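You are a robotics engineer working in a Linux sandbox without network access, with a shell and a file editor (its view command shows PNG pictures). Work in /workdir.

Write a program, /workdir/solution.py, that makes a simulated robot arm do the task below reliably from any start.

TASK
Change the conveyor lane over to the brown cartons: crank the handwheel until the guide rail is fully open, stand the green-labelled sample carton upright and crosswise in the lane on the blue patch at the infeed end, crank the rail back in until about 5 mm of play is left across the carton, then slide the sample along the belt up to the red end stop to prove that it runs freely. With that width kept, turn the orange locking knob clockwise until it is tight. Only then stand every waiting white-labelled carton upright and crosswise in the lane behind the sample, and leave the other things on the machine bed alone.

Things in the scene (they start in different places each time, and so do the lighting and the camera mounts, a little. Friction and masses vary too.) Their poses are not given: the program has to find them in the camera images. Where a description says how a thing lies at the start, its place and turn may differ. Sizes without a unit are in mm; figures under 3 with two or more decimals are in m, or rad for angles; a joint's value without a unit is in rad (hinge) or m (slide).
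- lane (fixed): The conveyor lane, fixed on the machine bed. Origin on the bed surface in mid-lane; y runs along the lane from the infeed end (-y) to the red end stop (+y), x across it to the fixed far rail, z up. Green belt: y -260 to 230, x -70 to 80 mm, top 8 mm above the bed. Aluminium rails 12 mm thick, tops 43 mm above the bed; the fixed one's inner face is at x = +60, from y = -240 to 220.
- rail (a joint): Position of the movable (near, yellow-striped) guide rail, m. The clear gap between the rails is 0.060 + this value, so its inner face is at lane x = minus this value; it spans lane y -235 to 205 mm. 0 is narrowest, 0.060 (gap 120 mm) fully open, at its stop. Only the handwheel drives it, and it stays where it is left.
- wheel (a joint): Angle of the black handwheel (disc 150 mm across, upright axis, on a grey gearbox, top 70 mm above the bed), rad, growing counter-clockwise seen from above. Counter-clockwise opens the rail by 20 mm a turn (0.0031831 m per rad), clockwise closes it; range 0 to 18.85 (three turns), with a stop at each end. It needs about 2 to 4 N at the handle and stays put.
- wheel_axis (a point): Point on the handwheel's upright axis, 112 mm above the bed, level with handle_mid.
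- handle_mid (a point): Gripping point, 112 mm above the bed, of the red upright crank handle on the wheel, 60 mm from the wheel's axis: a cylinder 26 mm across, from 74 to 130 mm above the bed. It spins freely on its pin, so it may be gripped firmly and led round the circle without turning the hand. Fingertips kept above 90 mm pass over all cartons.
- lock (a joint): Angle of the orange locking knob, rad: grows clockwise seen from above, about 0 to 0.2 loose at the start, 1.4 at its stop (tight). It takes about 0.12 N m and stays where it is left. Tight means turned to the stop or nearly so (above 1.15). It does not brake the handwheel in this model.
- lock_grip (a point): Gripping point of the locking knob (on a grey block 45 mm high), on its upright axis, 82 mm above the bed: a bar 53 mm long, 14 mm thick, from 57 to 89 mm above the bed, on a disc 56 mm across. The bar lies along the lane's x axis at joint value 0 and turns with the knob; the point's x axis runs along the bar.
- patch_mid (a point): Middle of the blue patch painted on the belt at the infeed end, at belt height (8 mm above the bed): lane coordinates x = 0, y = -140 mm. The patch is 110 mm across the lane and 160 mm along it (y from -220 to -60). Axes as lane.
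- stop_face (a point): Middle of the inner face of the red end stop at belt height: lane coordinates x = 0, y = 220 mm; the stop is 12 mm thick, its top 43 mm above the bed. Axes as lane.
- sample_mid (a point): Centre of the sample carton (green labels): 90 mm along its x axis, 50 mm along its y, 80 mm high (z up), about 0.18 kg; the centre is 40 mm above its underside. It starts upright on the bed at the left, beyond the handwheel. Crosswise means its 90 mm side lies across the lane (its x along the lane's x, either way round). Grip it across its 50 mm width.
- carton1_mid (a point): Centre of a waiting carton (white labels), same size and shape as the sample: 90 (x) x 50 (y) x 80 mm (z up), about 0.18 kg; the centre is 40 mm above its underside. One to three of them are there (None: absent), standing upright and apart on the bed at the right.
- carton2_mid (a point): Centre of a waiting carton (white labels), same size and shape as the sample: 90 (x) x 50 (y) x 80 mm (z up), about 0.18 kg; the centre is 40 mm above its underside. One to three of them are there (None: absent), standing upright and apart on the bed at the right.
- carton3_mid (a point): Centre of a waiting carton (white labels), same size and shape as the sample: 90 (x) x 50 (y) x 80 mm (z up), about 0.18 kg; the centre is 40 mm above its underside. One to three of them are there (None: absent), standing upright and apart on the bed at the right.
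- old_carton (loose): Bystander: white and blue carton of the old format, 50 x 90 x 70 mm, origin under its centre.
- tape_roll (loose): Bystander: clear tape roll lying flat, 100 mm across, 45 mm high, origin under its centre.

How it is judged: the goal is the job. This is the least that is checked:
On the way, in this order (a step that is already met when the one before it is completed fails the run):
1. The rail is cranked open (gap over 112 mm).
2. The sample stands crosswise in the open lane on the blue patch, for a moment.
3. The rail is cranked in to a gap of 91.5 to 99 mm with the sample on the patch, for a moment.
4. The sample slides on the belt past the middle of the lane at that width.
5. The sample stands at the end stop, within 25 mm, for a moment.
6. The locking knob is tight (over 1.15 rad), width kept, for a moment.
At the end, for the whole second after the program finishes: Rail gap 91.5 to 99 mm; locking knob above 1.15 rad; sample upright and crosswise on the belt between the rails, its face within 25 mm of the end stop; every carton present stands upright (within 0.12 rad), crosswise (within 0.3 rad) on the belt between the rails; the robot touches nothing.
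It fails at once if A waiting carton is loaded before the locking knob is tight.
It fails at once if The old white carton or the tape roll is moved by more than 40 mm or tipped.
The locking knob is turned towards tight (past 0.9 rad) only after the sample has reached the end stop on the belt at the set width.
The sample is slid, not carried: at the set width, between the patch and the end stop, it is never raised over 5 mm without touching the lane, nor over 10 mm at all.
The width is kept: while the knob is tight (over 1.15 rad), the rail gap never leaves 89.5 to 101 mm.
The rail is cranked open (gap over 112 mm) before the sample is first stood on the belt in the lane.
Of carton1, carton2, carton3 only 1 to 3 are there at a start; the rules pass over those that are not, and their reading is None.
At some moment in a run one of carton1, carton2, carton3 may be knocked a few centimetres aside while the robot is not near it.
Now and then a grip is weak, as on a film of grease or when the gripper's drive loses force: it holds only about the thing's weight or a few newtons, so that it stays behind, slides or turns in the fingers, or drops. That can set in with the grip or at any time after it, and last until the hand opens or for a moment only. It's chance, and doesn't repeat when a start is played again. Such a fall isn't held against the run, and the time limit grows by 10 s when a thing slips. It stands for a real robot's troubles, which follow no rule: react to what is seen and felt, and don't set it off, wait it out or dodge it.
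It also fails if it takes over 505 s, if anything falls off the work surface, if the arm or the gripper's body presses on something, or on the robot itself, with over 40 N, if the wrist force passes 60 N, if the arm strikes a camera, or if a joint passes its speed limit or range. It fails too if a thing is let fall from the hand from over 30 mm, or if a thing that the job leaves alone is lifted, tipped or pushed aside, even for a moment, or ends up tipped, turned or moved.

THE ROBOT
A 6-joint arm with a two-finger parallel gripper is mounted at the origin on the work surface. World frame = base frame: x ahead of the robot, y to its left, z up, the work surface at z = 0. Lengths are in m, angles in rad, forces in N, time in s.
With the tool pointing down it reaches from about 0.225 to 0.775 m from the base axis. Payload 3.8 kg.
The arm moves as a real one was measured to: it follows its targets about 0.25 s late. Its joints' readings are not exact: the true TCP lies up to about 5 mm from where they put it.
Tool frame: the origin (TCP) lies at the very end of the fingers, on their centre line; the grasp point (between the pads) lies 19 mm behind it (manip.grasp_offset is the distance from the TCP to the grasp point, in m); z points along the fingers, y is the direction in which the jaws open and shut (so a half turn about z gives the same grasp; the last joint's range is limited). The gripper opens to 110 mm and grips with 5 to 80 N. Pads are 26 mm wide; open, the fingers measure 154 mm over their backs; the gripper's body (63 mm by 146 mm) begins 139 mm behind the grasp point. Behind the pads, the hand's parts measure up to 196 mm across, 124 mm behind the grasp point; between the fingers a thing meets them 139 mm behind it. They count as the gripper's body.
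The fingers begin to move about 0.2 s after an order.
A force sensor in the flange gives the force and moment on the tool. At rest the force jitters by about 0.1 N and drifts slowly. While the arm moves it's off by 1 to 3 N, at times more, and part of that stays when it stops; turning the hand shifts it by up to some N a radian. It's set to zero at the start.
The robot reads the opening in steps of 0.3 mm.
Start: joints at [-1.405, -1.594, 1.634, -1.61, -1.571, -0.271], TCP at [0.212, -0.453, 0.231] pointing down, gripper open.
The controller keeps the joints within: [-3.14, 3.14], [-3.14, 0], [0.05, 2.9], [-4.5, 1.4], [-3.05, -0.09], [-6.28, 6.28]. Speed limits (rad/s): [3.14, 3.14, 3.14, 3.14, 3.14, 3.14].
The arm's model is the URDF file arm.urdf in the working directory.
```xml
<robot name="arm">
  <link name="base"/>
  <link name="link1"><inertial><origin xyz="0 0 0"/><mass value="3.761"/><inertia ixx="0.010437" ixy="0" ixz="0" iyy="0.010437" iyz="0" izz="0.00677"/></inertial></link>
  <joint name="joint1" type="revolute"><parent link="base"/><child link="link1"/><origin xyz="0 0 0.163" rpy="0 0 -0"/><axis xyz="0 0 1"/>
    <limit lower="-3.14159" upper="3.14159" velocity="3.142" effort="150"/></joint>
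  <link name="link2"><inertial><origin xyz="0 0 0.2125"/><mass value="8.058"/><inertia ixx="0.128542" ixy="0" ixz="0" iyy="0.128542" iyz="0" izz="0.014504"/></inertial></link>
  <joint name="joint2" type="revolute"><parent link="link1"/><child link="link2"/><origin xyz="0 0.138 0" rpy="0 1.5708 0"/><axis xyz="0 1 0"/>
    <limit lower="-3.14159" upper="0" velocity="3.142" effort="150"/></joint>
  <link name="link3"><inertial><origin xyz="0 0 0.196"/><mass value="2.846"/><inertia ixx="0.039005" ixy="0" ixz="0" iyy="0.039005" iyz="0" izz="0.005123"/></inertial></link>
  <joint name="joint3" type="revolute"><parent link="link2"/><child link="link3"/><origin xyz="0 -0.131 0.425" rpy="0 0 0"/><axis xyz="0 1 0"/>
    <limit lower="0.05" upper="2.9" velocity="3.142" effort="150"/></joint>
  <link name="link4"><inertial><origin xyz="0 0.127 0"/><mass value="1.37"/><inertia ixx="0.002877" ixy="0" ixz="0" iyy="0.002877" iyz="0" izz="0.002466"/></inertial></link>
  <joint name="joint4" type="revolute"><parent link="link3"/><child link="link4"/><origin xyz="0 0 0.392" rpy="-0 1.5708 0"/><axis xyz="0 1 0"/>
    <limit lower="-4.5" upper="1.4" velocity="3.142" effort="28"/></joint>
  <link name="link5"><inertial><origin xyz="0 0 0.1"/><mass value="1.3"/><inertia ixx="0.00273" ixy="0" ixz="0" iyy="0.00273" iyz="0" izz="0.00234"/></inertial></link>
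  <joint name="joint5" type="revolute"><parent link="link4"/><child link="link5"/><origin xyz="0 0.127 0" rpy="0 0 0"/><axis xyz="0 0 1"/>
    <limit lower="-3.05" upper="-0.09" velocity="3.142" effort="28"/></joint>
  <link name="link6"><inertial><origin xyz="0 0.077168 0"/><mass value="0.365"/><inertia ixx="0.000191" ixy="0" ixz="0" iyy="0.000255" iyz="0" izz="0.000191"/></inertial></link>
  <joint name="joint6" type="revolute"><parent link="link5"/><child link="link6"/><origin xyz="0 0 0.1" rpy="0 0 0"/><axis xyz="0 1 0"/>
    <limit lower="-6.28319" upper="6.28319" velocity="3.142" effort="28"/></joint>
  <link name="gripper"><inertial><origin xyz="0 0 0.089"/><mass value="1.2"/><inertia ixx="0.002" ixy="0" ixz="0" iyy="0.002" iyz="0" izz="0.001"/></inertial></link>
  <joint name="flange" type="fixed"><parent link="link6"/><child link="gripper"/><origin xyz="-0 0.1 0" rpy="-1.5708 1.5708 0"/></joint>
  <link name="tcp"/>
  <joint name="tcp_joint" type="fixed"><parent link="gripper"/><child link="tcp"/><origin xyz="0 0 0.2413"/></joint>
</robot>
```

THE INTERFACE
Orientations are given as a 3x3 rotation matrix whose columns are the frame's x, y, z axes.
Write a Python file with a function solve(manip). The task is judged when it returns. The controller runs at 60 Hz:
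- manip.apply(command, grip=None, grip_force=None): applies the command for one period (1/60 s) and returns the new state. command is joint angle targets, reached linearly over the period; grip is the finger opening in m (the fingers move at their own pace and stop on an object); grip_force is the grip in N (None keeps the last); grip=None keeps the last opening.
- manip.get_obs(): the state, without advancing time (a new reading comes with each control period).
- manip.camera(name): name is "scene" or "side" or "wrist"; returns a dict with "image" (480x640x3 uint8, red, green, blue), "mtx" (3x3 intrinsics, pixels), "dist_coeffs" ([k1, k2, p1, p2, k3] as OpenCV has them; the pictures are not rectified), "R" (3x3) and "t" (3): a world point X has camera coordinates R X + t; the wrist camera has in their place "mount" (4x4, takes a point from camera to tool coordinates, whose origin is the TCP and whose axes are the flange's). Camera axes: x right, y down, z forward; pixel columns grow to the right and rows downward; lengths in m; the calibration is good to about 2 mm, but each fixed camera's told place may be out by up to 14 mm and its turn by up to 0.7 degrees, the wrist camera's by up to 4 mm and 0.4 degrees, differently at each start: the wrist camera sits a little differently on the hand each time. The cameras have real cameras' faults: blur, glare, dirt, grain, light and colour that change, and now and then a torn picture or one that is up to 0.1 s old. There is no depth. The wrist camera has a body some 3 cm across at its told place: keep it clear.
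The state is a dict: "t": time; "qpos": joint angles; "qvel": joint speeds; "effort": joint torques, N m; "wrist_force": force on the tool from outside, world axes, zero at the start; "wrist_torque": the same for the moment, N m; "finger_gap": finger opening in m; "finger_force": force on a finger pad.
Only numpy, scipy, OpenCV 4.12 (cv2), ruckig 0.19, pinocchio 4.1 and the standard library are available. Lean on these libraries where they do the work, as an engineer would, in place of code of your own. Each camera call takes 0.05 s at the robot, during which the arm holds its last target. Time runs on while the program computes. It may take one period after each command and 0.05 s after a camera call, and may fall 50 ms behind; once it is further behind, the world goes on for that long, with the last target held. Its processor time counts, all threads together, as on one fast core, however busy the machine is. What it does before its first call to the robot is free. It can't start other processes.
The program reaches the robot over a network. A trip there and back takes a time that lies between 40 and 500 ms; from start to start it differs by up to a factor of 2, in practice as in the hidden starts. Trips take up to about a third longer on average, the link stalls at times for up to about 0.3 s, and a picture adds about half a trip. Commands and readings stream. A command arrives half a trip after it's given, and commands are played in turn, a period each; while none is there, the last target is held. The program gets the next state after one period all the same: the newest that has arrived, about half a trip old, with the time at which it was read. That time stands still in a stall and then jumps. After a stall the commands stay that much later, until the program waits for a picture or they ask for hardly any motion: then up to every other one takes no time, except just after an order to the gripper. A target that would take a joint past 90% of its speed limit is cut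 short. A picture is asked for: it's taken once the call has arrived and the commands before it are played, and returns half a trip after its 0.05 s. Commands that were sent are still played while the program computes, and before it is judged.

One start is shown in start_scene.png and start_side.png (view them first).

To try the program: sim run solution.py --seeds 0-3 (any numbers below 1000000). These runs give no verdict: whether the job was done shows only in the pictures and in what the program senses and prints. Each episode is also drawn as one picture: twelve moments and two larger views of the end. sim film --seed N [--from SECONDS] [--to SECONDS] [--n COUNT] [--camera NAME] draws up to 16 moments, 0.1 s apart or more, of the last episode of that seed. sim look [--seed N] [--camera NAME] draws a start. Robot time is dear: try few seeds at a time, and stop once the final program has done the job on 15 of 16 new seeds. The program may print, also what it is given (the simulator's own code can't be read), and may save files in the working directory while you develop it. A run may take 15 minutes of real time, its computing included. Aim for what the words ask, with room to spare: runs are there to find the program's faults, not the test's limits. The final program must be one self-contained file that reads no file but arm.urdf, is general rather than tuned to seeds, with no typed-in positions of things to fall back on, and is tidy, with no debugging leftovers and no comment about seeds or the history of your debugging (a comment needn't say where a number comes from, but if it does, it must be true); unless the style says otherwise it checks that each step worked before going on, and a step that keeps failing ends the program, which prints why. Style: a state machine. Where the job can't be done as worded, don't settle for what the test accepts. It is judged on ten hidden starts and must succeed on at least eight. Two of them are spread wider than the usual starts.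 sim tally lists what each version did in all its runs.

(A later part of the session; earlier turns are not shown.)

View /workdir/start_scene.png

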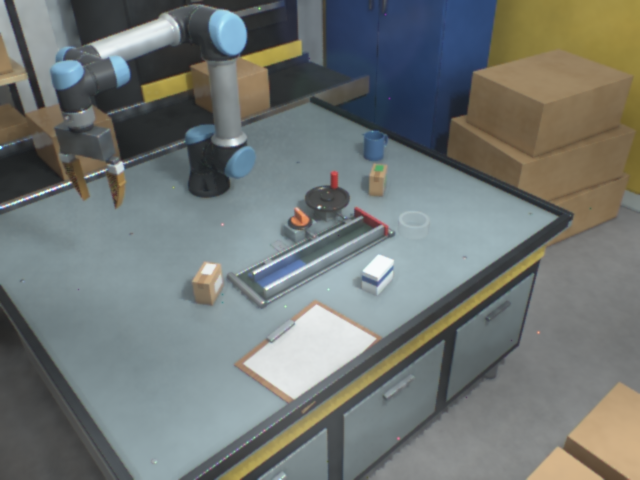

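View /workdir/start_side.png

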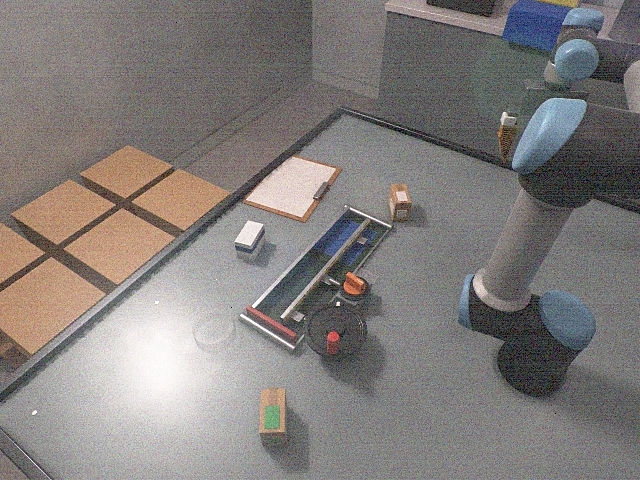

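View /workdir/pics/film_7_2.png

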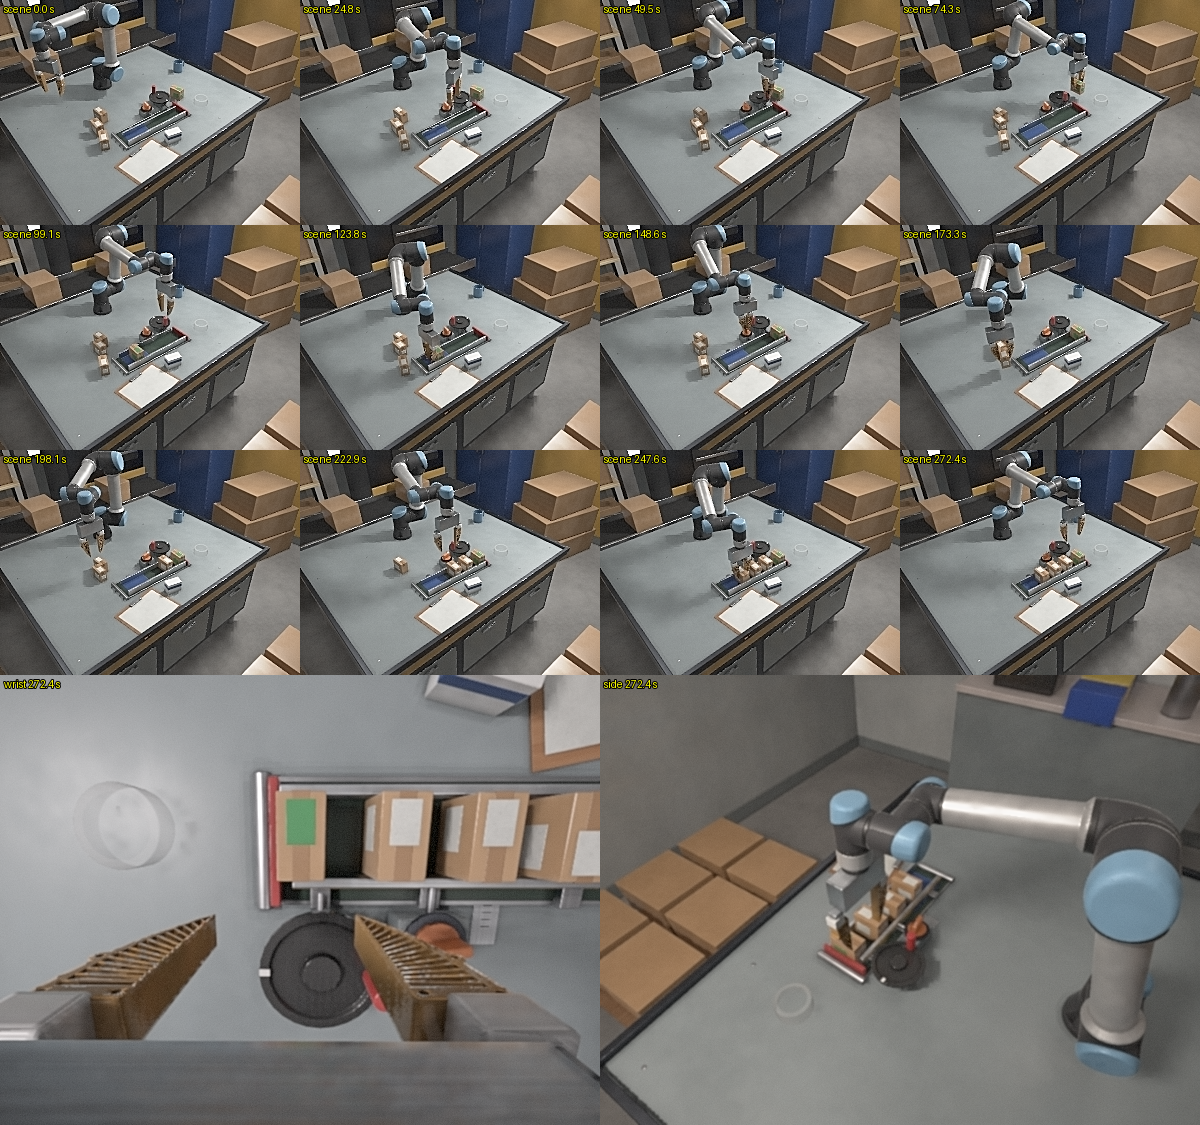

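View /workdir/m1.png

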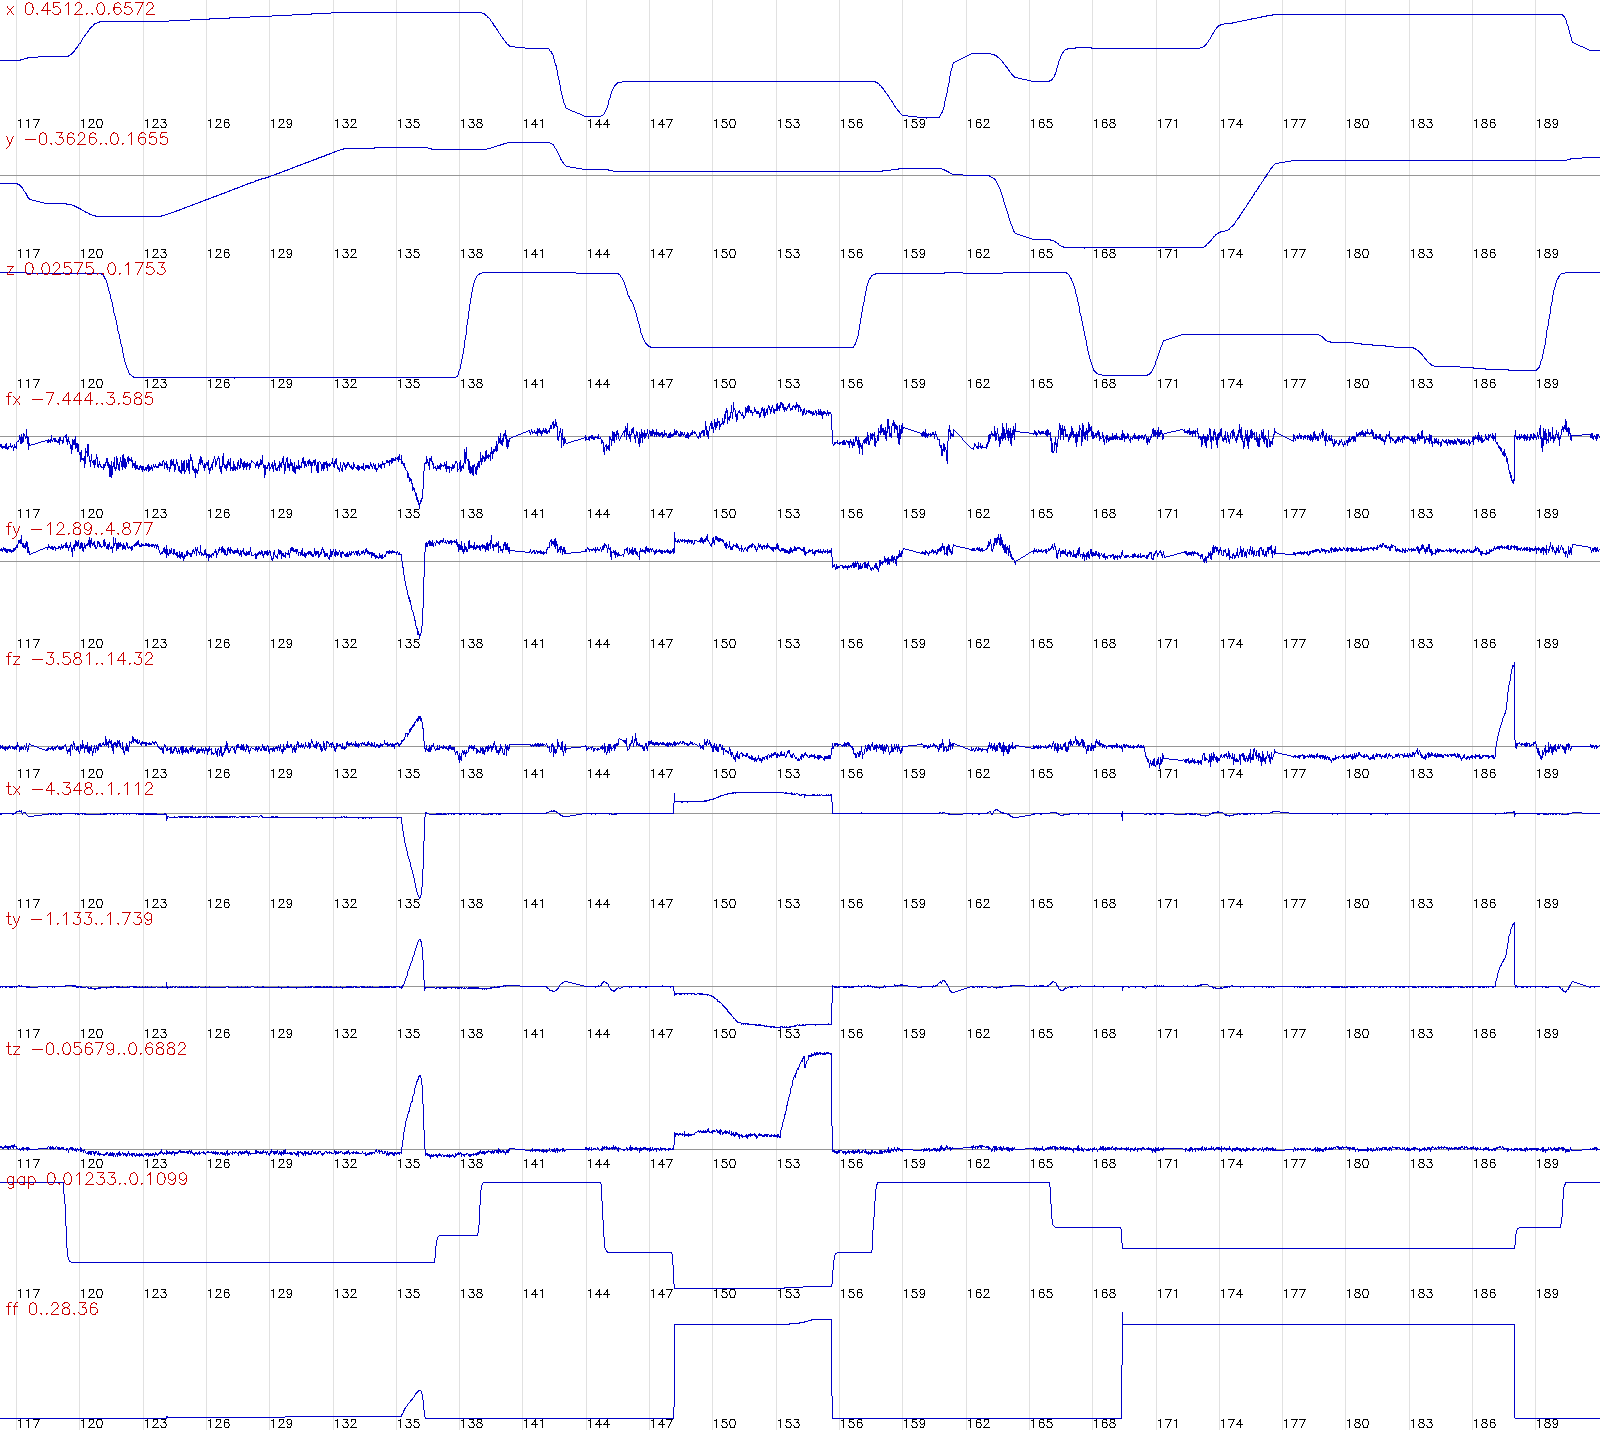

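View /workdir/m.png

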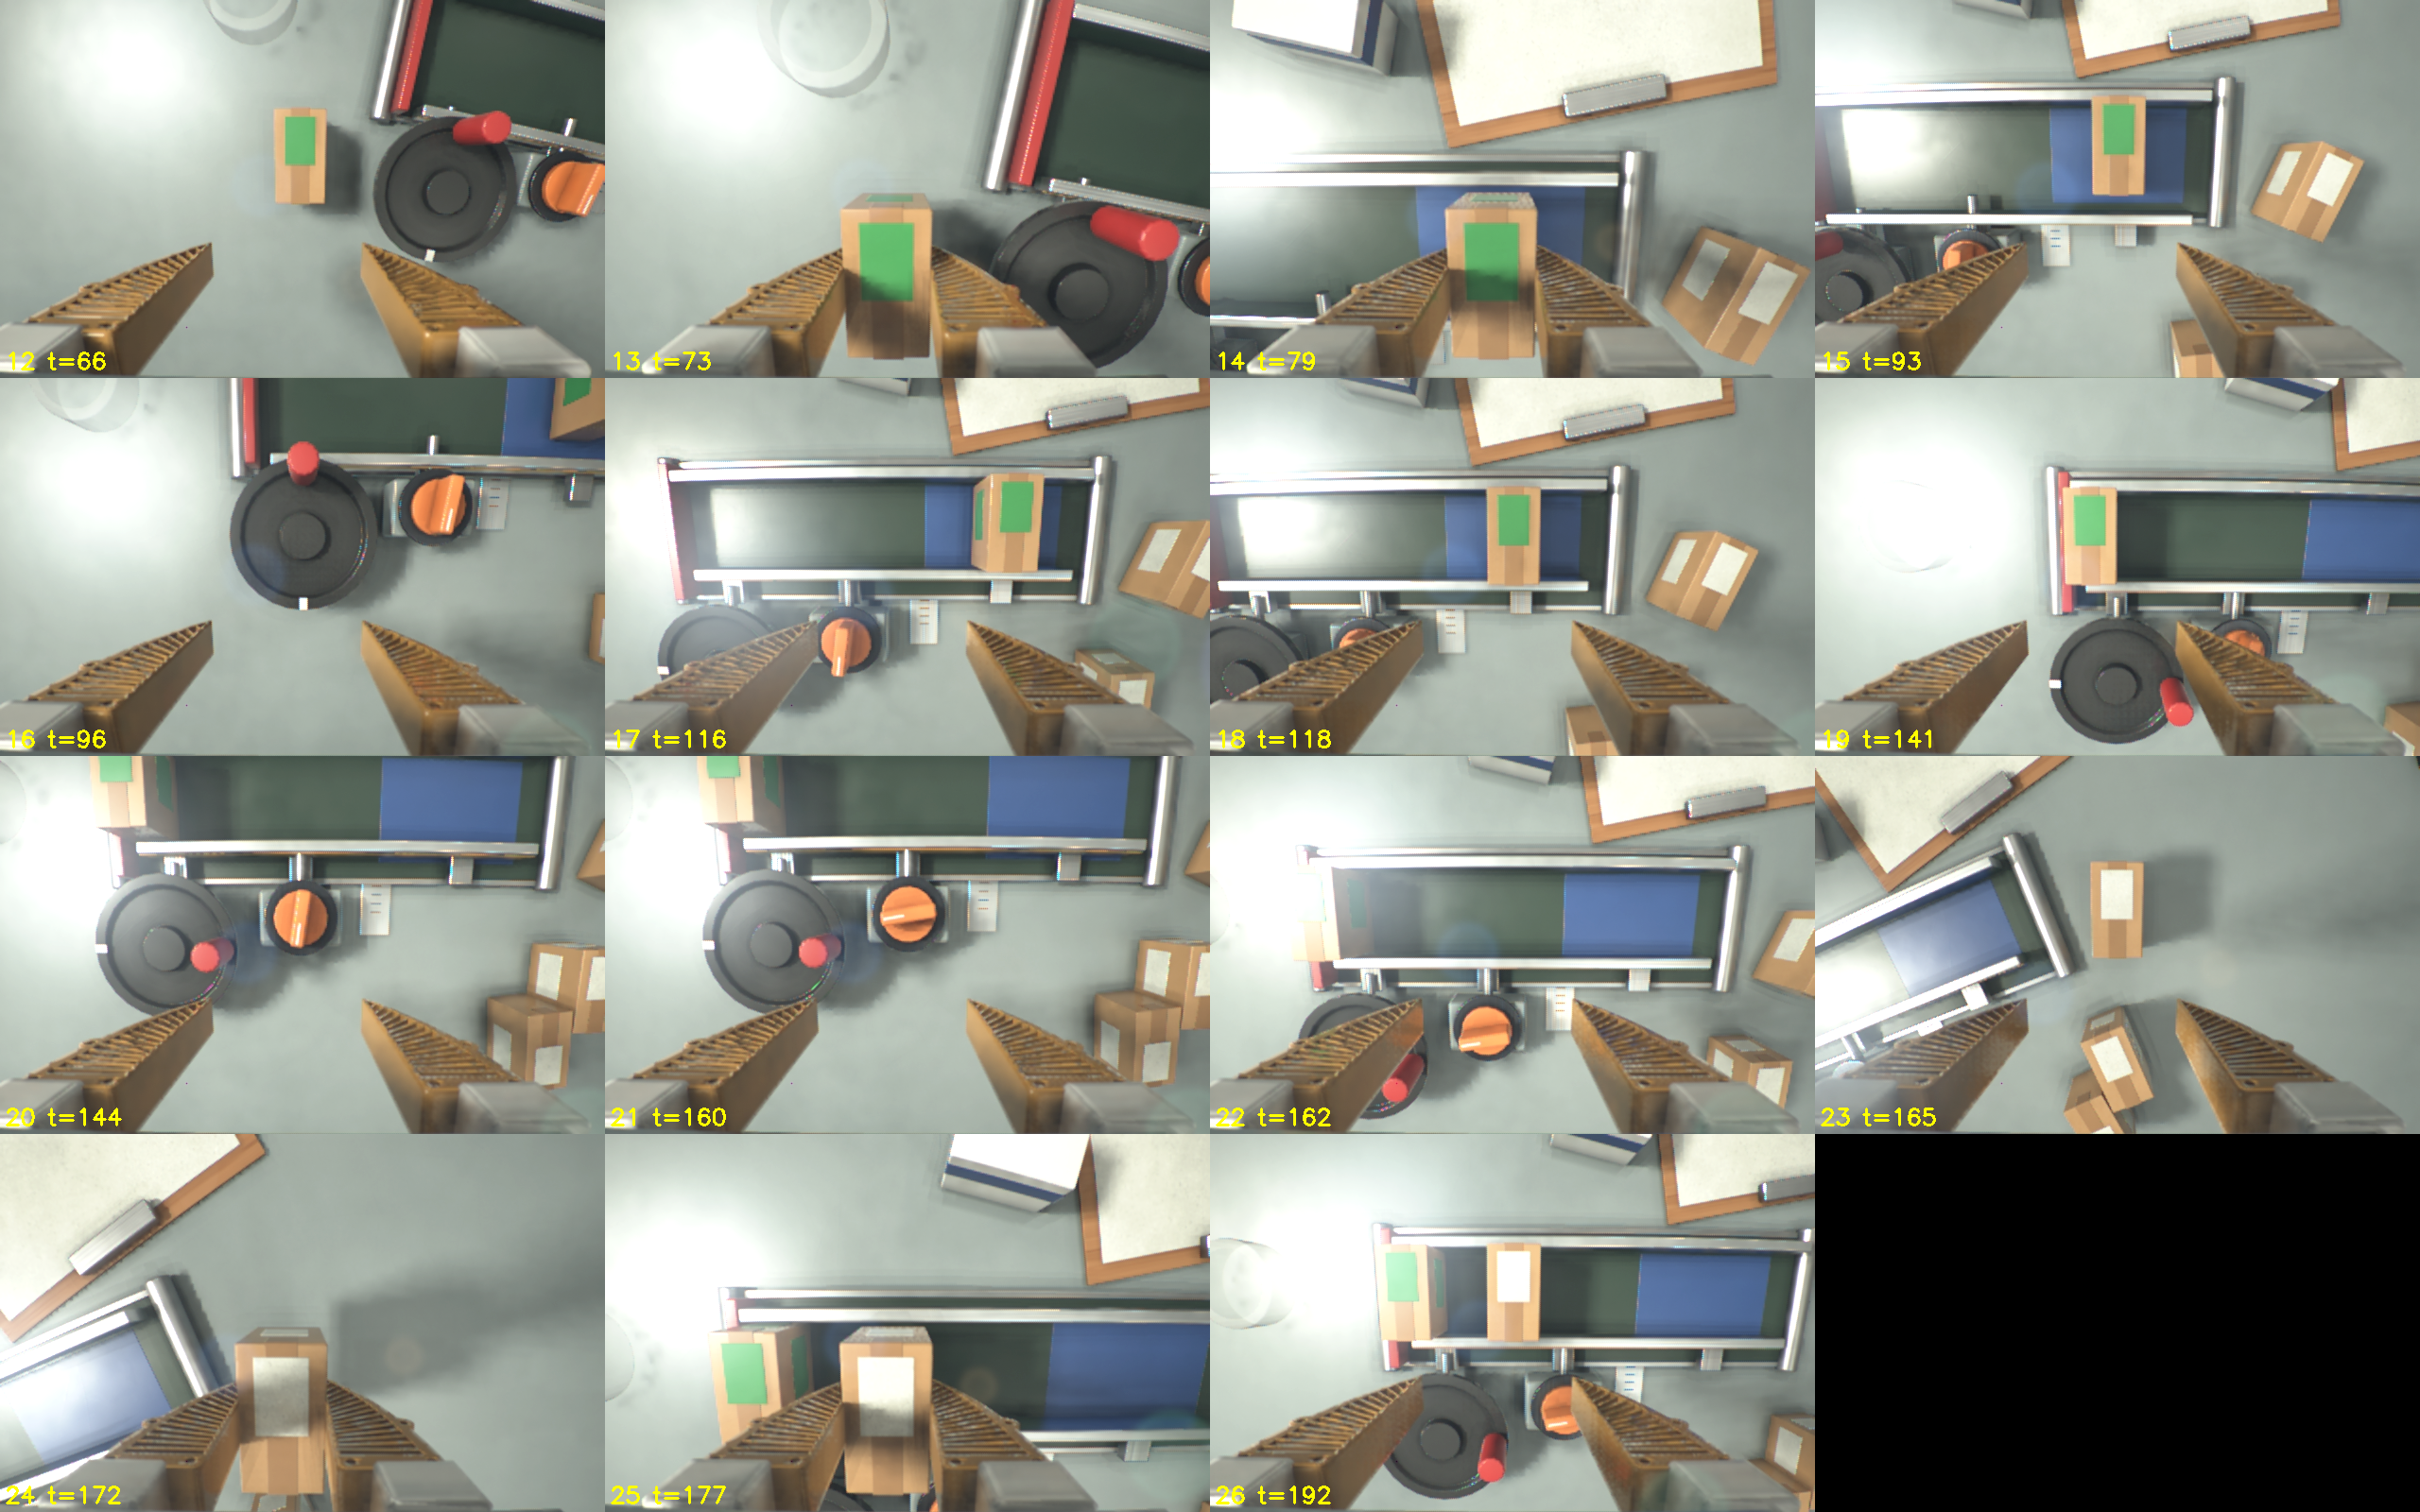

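```bash
cd /workdir; time sim run dev/x.py --seeds 10-15 > log1.txt; grep -v -E "measure_lane|choose_carton|look_into" log1.txt | cut -c1-220
```

```text
seed 10: ran (265.19 s, 0.91 s of it while the program computed)
  peaks (forces smoothed over 0.04 s; joint_speed as a share of its limit): {'wrist_N': 19.04, 'joint_speed': 0.58}
  printed:
       0.0 s  survey
                . cartons_on_bed [(array([-0.2001, -0.0691]), False), (array([-0.2304, -0.2462]), False), (array([-0.1658,  0.3594]), True)]
      11.8 s  calibrate
      29.0 s  open_rail
      60.4 s  pick_carton
    held Fit(x=array([ 0.0009,  0.0056, -0.0204,  0.0003]), support=np.float64(0.9473684210526315))
      70.5 s  place_carton
    held Fit(x=array([ 0.0002,  0.0044, -0.0144,  0.0004]), support=np.float64(1.0))
    down -0.005000000000000025
      90.3 s  set_width
     112.2 s  slide_sample
     136.2 s  lock
                . measure_knob (np.float64(0.041), array([-0.1157,  0.0305]))
                . measure_knob (np.float64(1.391), array([-0.1157,  0.0309]))
     155.9 s  pick_carton
    held Fit(x=array([ 0.0004,  0.0044, -0.0144, -0.    ]), support=np.float64(1.0))
     167.8 s  place_carton
    held Fit(x=array([ 0.0001,  0.0025, -0.0167, -0.    ]), support=np.float64(0.974025974025974))
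    down -0.0029750000000000124
     188.3 s  pick_carton
    held Fit(x=array([ 0.0002,  0.0121, -0.0184,  0.0003]), support=np.float64(0.9746835443037974))
              pick_carton failed: the carton slipped in the hand
    down -0.007999999999999986
     207.5 s  pick_carton
    held Fit(x=array([ 0.0004,  0.0129, -0.0232,  0.0004]), support=np.float64(0.9620253164556962))
              pick_carton failed: the carton slipped in the hand
    down -0.007999999999999986
     226.3 s  pick_carton
    held Fit(x=array([ 0.0003,  0.0123, -0.0185,  0.0003]), support=np.float64(0.9620253164556962))
              pick_carton failed: the carton slipped in the hand
    down -0.007999999999999993
     244.9 s  pick_carton
    held Fit(x=array([ 0.0003,  0.0124, -0.0179,  0.0003]), support=np.float64(0.9746835443037974))
              pick_carton failed: the carton slipped in the hand
    down -0.007999999999999993
    Stopped: pick_carton failed 4 times in a row: the carton slipped in the hand
    saved data/r_4085bb.pkl
seed 11: ran (252.55 s, 0.95 s of it while the program computed)
  peaks (forces smoothed over 0.04 s; joint_speed as a share of its limit): {'wrist_N': 18.7, 'joint_speed': 0.61}
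  printed:
       0.0 s  survey
                . cartons_on_bed [(array([-0.1496,  0.3183]), True), (array([-0.0432, -0.3199]), False), (array([ 0.2146, -0.1671]), False), (array([-0.1671, -0.2964]), False)]
      12.5 s  calibrate
      30.1 s  open_rail
      64.4 s  pick_carton
    held Fit(x=array([ 0.0007,  0.004 , -0.0152,  0.0001]), support=np.float64(1.0))
      75.0 s  place_carton
    held Fit(x=array([ 0.0005,  0.004 , -0.0101,  0.0004]), support=np.float64(1.0))
    down -0.005225000000000035
      96.8 s  set_width
     119.5 s  slide_sample
     144.7 s  lock
                . measure_knob (np.float64(0.188), array([-0.1151,  0.03  ]))
                . measure_knob (np.float64(1.373), array([-0.1152,  0.0304]))
     165.7 s  pick_carton
    held Fit(x=array([ 0.0005,  0.002 , -0.021 ,  0.0005]), support=np.float64(0.987012987012987))
     177.7 s  place_carton
    held Fit(x=array([ 0.0001, -0.0012, -0.0008,  0.0003]), support=np.float64(0.961038961038961))
    down -0.0006499999999999978
     196.0 s  pick_carton
    held Fit(x=array([ 0.0004,  0.0027, -0.0138,  0.0001]), support=np.float64(1.0))
     206.3 s  place_carton
    held Fit(x=array([ 0.0004,  0.0003, -0.0073,  0.0001]), support=np.float64(0.922077922077922))
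    down -0.0009499999999999995
     225.1 s  pick_carton
              pick_carton failed: no upright carton is where one was expected
     232.7 s  pick_carton
              pick_carton failed: no upright carton is where one was expected
     239.2 s  pick_carton
              pick_carton failed: no upright carton is where one was expected
     245.5 s  pick_carton
              pick_carton failed: no upright carton is where one was expected
    Stopped: pick_carton failed 4 times in a row: no upright carton is where one was expected
    saved data/r_f57431.pkl
seed 12: ran (212.07 s, 0.97 s of it while the program computed)
  peaks (forces smoothed over 0.04 s; joint_speed as a share of its limit): {'wrist_N': 19.81, 'joint_speed': 0.58}
  printed:
       0.0 s  survey
                . cartons_on_bed [(array([-0.1469,  0.3457]), True), (array([-0.1262, -0.4061]), False)]
      12.5 s  calibrate
      30.5 s  open_rail
      63.9 s  pick_carton
    held Fit(x=array([ 0.0012,  0.0068, -0.011 ,  0.0001]), support=np.float64(0.9367088607594937))
      74.5 s  place_carton
    held Fit(x=array([ 0.0003,  0.0021, -0.0031,  0.0001]), support=np.float64(1.0))
    down -0.002825000000000029
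      96.9 s  set_width
     119.6 s  slide_sample
     144.6 s  lock
                . measure_knob (np.float64(0.04), array([-0.1148,  0.0302]))
                . measure_knob (np.float64(1.405), array([-0.1146,  0.0304]))
     165.3 s  pick_carton
    held Fit(x=array([-0.0001,  0.0017, -0.0068,  0.0002]), support=np.float64(1.0))
     177.5 s  place_carton
    held Fit(x=array([-0.0004, -0.0024, -0.0032, -0.0001]), support=np.float64(1.0))
    down 0.0004000000000000045
     196.6 s  inspect
                . cartons_on_bed []
    The lane is changed over.
    saved data/r_b764aa.pkl
seed 13: ran (247.55 s, 0.98 s of it while the program computed)
  peaks (forces smoothed over 0.04 s; joint_speed as a share of its limit): {'wrist_N': 17.26, 'joint_speed': 0.59}
  printed:
       0.0 s  survey
                . cartons_on_bed [(array([-0.1729, -0.2279]), False), (array([-0.0588,  0.3742]), True), (array([-0.1477, -0.365 ]), False), (array([ 0.1638, -0.1172]), False)]
      11.6 s  calibrate
      28.6 s  open_rail
      62.0 s  pick_carton
    held Fit(x=array([ 0.0011,  0.0038, -0.0137,  0.0009]), support=np.float64(1.0))
      71.9 s  place_carton
    held Fit(x=array([ 0.0008,  0.0012, -0.0112,  0.0006]), support=np.float64(1.0))
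    down -0.0029750000000000124
      92.4 s  set_width
     114.2 s  slide_sample
     138.0 s  lock
                . measure_knob (np.float64(0.199), array([-0.1148,  0.0297]))
                . measure_knob (np.float64(1.429), array([-0.1146,  0.0298]))
     157.3 s  pick_carton
    held Fit(x=array([ 0.0009,  0.0029, -0.0135,  0.0004]), support=np.float64(1.0))
     168.6 s  place_carton
    held Fit(x=array([ 0.0001,  0.0003, -0.0298,  0.0004]), support=np.float64(0.935064935064935))
    down -0.0006499999999999978
     186.2 s  pick_carton
    held Fit(x=array([ 0.0006,  0.0026, -0.0154,  0.0009]), support=np.float64(1.0))
     196.1 s  place_carton
    held Fit(x=array([-0.    ,  0.0001, -0.0282,  0.0005]), support=np.float64(0.935064935064935))
    down -0.0014000000000000193
     213.5 s  pick_carton
              pick_carton failed: no upright carton is where one was expected
     221.9 s  pick_carton
              pick_carton failed: no upright carton is where one was expected
     230.2 s  pick_carton
              pick_carton failed: no upright carton is where one was expected
     238.6 s  pick_carton
              pick_carton failed: no upright carton is where one was expected
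    Stopped: pick_carton failed 4 times in a row: no upright carton is where one was expected
    saved data/r_3f8041.pkl
seed 14: ran (231.12 s, 0.89 s of it while the program computed)
  peaks (forces smoothed over 0.04 s; joint_speed as a share of its limit): {'wrist_N': 21.36, 'joint_speed': 0.58}
  printed:
       0.0 s  survey
                . cartons_on_bed [(array([-0.2352, -0.1282]), False), (array([-0.2579, -0.3576]), False), (array([-0.16  ,  0.3236]), True)]
      11.7 s  calibrate
      28.6 s  open_rail
      59.4 s  pick_carton
    held Fit(x=array([ 0.0007,  0.0057, -0.0223,  0.0002]), support=np.float64(1.0))
      69.2 s  place_carton
    held Fit(x=array([ 0.0005,  0.0025, -0.0059,  0.0001]), support=np.float64(1.0))
    down -0.003050000000000011
      88.8 s  set_width
     110.7 s  slide_sample
     134.5 s  lock
                . measure_knob (np.float64(0.122), array([-0.115 ,  0.0301]))
                . measure_knob (np.float64(1.397), array([-0.1149,  0.0303]))
     154.3 s  pick_carton
    held Fit(x=array([ 0.0004,  0.0038, -0.0187,  0.0003]), support=np.float64(1.0))
     163.6 s  place_carton
    held Fit(x=array([-0.0004,  0.0033, -0.0284,  0.0001]), support=np.float64(1.0))
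    down -0.0029750000000000124
     182.7 s  pick_carton
    held Fit(x=array([ 0.0018,  0.0054, -0.0094, -0.0001]), support=np.float64(0.9615384615384616))
     194.8 s  place_carton
    held Fit(x=array([ 0.0004,  0.0004, -0.0127, -0.    ]), support=np.float64(1.0))
    down -0.0005749999999999991
     214.4 s  inspect
                . cartons_on_bed []
    The lane is changed over.
    saved data/r_787fdb.pkl
seed 15: stopped at 339.21 s: the program stopped with an error, or used up its computing time (339.21 s, 2.33 s of it while the program computed)
  peaks (forces smoothed over 0.04 s; joint_speed as a share of its limit): {'wrist_N': 23.06, 'joint_speed': 0.59}
  printed:
    Traceback (most recent call last):
      File "/workdir/dev/x.py", line 1114, in solve
        _pk.dump((r.shots,np.array(r.log),r.marks,globals().get('MOUNT')),open(name,'wb')); print('saved',name)
        ~~~~~~~~^^^^^^^^^^^^^^^^^^^^^^^^^^^^^^^^^^^^^^^^^^^^^^^^^^^^^^^^^^^^^^^^^^^^^^^^^^
    OSError: [Errno 27] File too large
       0.0 s  survey
                . cartons_on_bed [(array([-0.2706, -0.3043]), False), (array([-0.1369,  0.3199]), True), (array([-0.1666, -0.198 ]), False)]
      12.5 s  calibrate
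      30.2 s  open_rail
      62.1 s  pick_carton
    held Fit(x=array([ 0.0003,  0.0243, -0.0107,  0.0002]), support=np.float64(1.0))
              pick_carton failed: the carton slipped in the hand
    down -0.0032000000000000153
      80.3 s  pick_carton
    held Fit(x=array([-0.0001,  0.0031, -0.0061,  0.0002]), support=np.float64(1.0))
      89.7 s  place_carton
    held Fit(x=array([-0.0003,  0.002 , -0.0069,  0.0002]), support=np.float64(1.0))
    down -0.0032000000000000153
     110.1 s  set_width
     132.6 s  slide_sample
              slide_sample failed: the carton does not stand crosswise between the rails
     135.1 s  slide_sample
     159.3 s  lock
                . measure_knob (np.float64(0.024), array([-0.1147,  0.03  ]))
                . measure_knob (np.float64(1.389), array([-0.1143,  0.0304]))
     180.1 s  pick_carton
    held Fit(x=array([-0.0002,  0.0018, -0.006 ,  0.0004]), support=np.float64(0.9871794871794872))
     191.9 s  place_carton
    held Fit(x=array([-0.0003,  0.001 , -0.0101,  0.0003]), support=np.float64(1.0))
    down -0.001475000000000018
     211.3 s  pick_carton
    held Fit(x=array([-0.0004,  0.0035, -0.0051,  0.0004]), support=np.float64(1.0))
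     221.8 s  place_carton
    held Fit(x=array([-0.0005,  0.0016,  0.0026,  0.0003]), support=np.float64(1.0))
    down -0.0013250000000000137
     241.4 s  inspect
                . cartons_on_bed [(array([-0.0043,  0.1397]), True)]
     249.1 s  inspect
                . cartons_on_bed []
              inspect failed: the sample is 55 mm short of the end stop
     268.1 s  inspect
                . cartons_on_bed [(array([-0.0045,  0.1399]), True)]
     276.2 s  inspect
                . cartons_on_bed [(array([-0.0031,  0.1449]), True)]
     284.8 s  inspect
                . cartons_on_bed []
              inspect failed: the sample is 55 mm short of the end stop
     306.8 s  inspect
                . cartons_on_bed [(array([ 0.1417, -0.2415]), False), (array([0.011 , 0.0463]), False), (array([-0.0049,  0.139 ]), True)]
     314.8 s  pick_carton
              pick_carton failed: no upright carton is where one was expected
     322.3 s  pick_carton
              pick_carton failed: no upright carton is where one was expected
     328.2 s  pick_carton
              pick_carton failed: no upright carton is where one was expected
     333.4 s  pick_carton
              pick_carton failed: no upright carton is where one was expected
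    Stopped: pick_carton failed 4 times in a row: no upright carton is where one was expected
seed 10 drawn, picture: /workdir/pics/film_13_10.png
seed 11 drawn, picture: /workdir/pics/film_13_11.png
seed 12 drawn, picture: /workdir/pics/film_13_12.png
seed 13 drawn, picture: /workdir/pics/film_13_13.png
seed 14 drawn, picture: /workdir/pics/film_13_14.png
seed 15 drawn, picture: /workdir/pics/film_13_15.png
6 run

real	5m7.625s
user	0m0.022s
sys	0m0.004s
```

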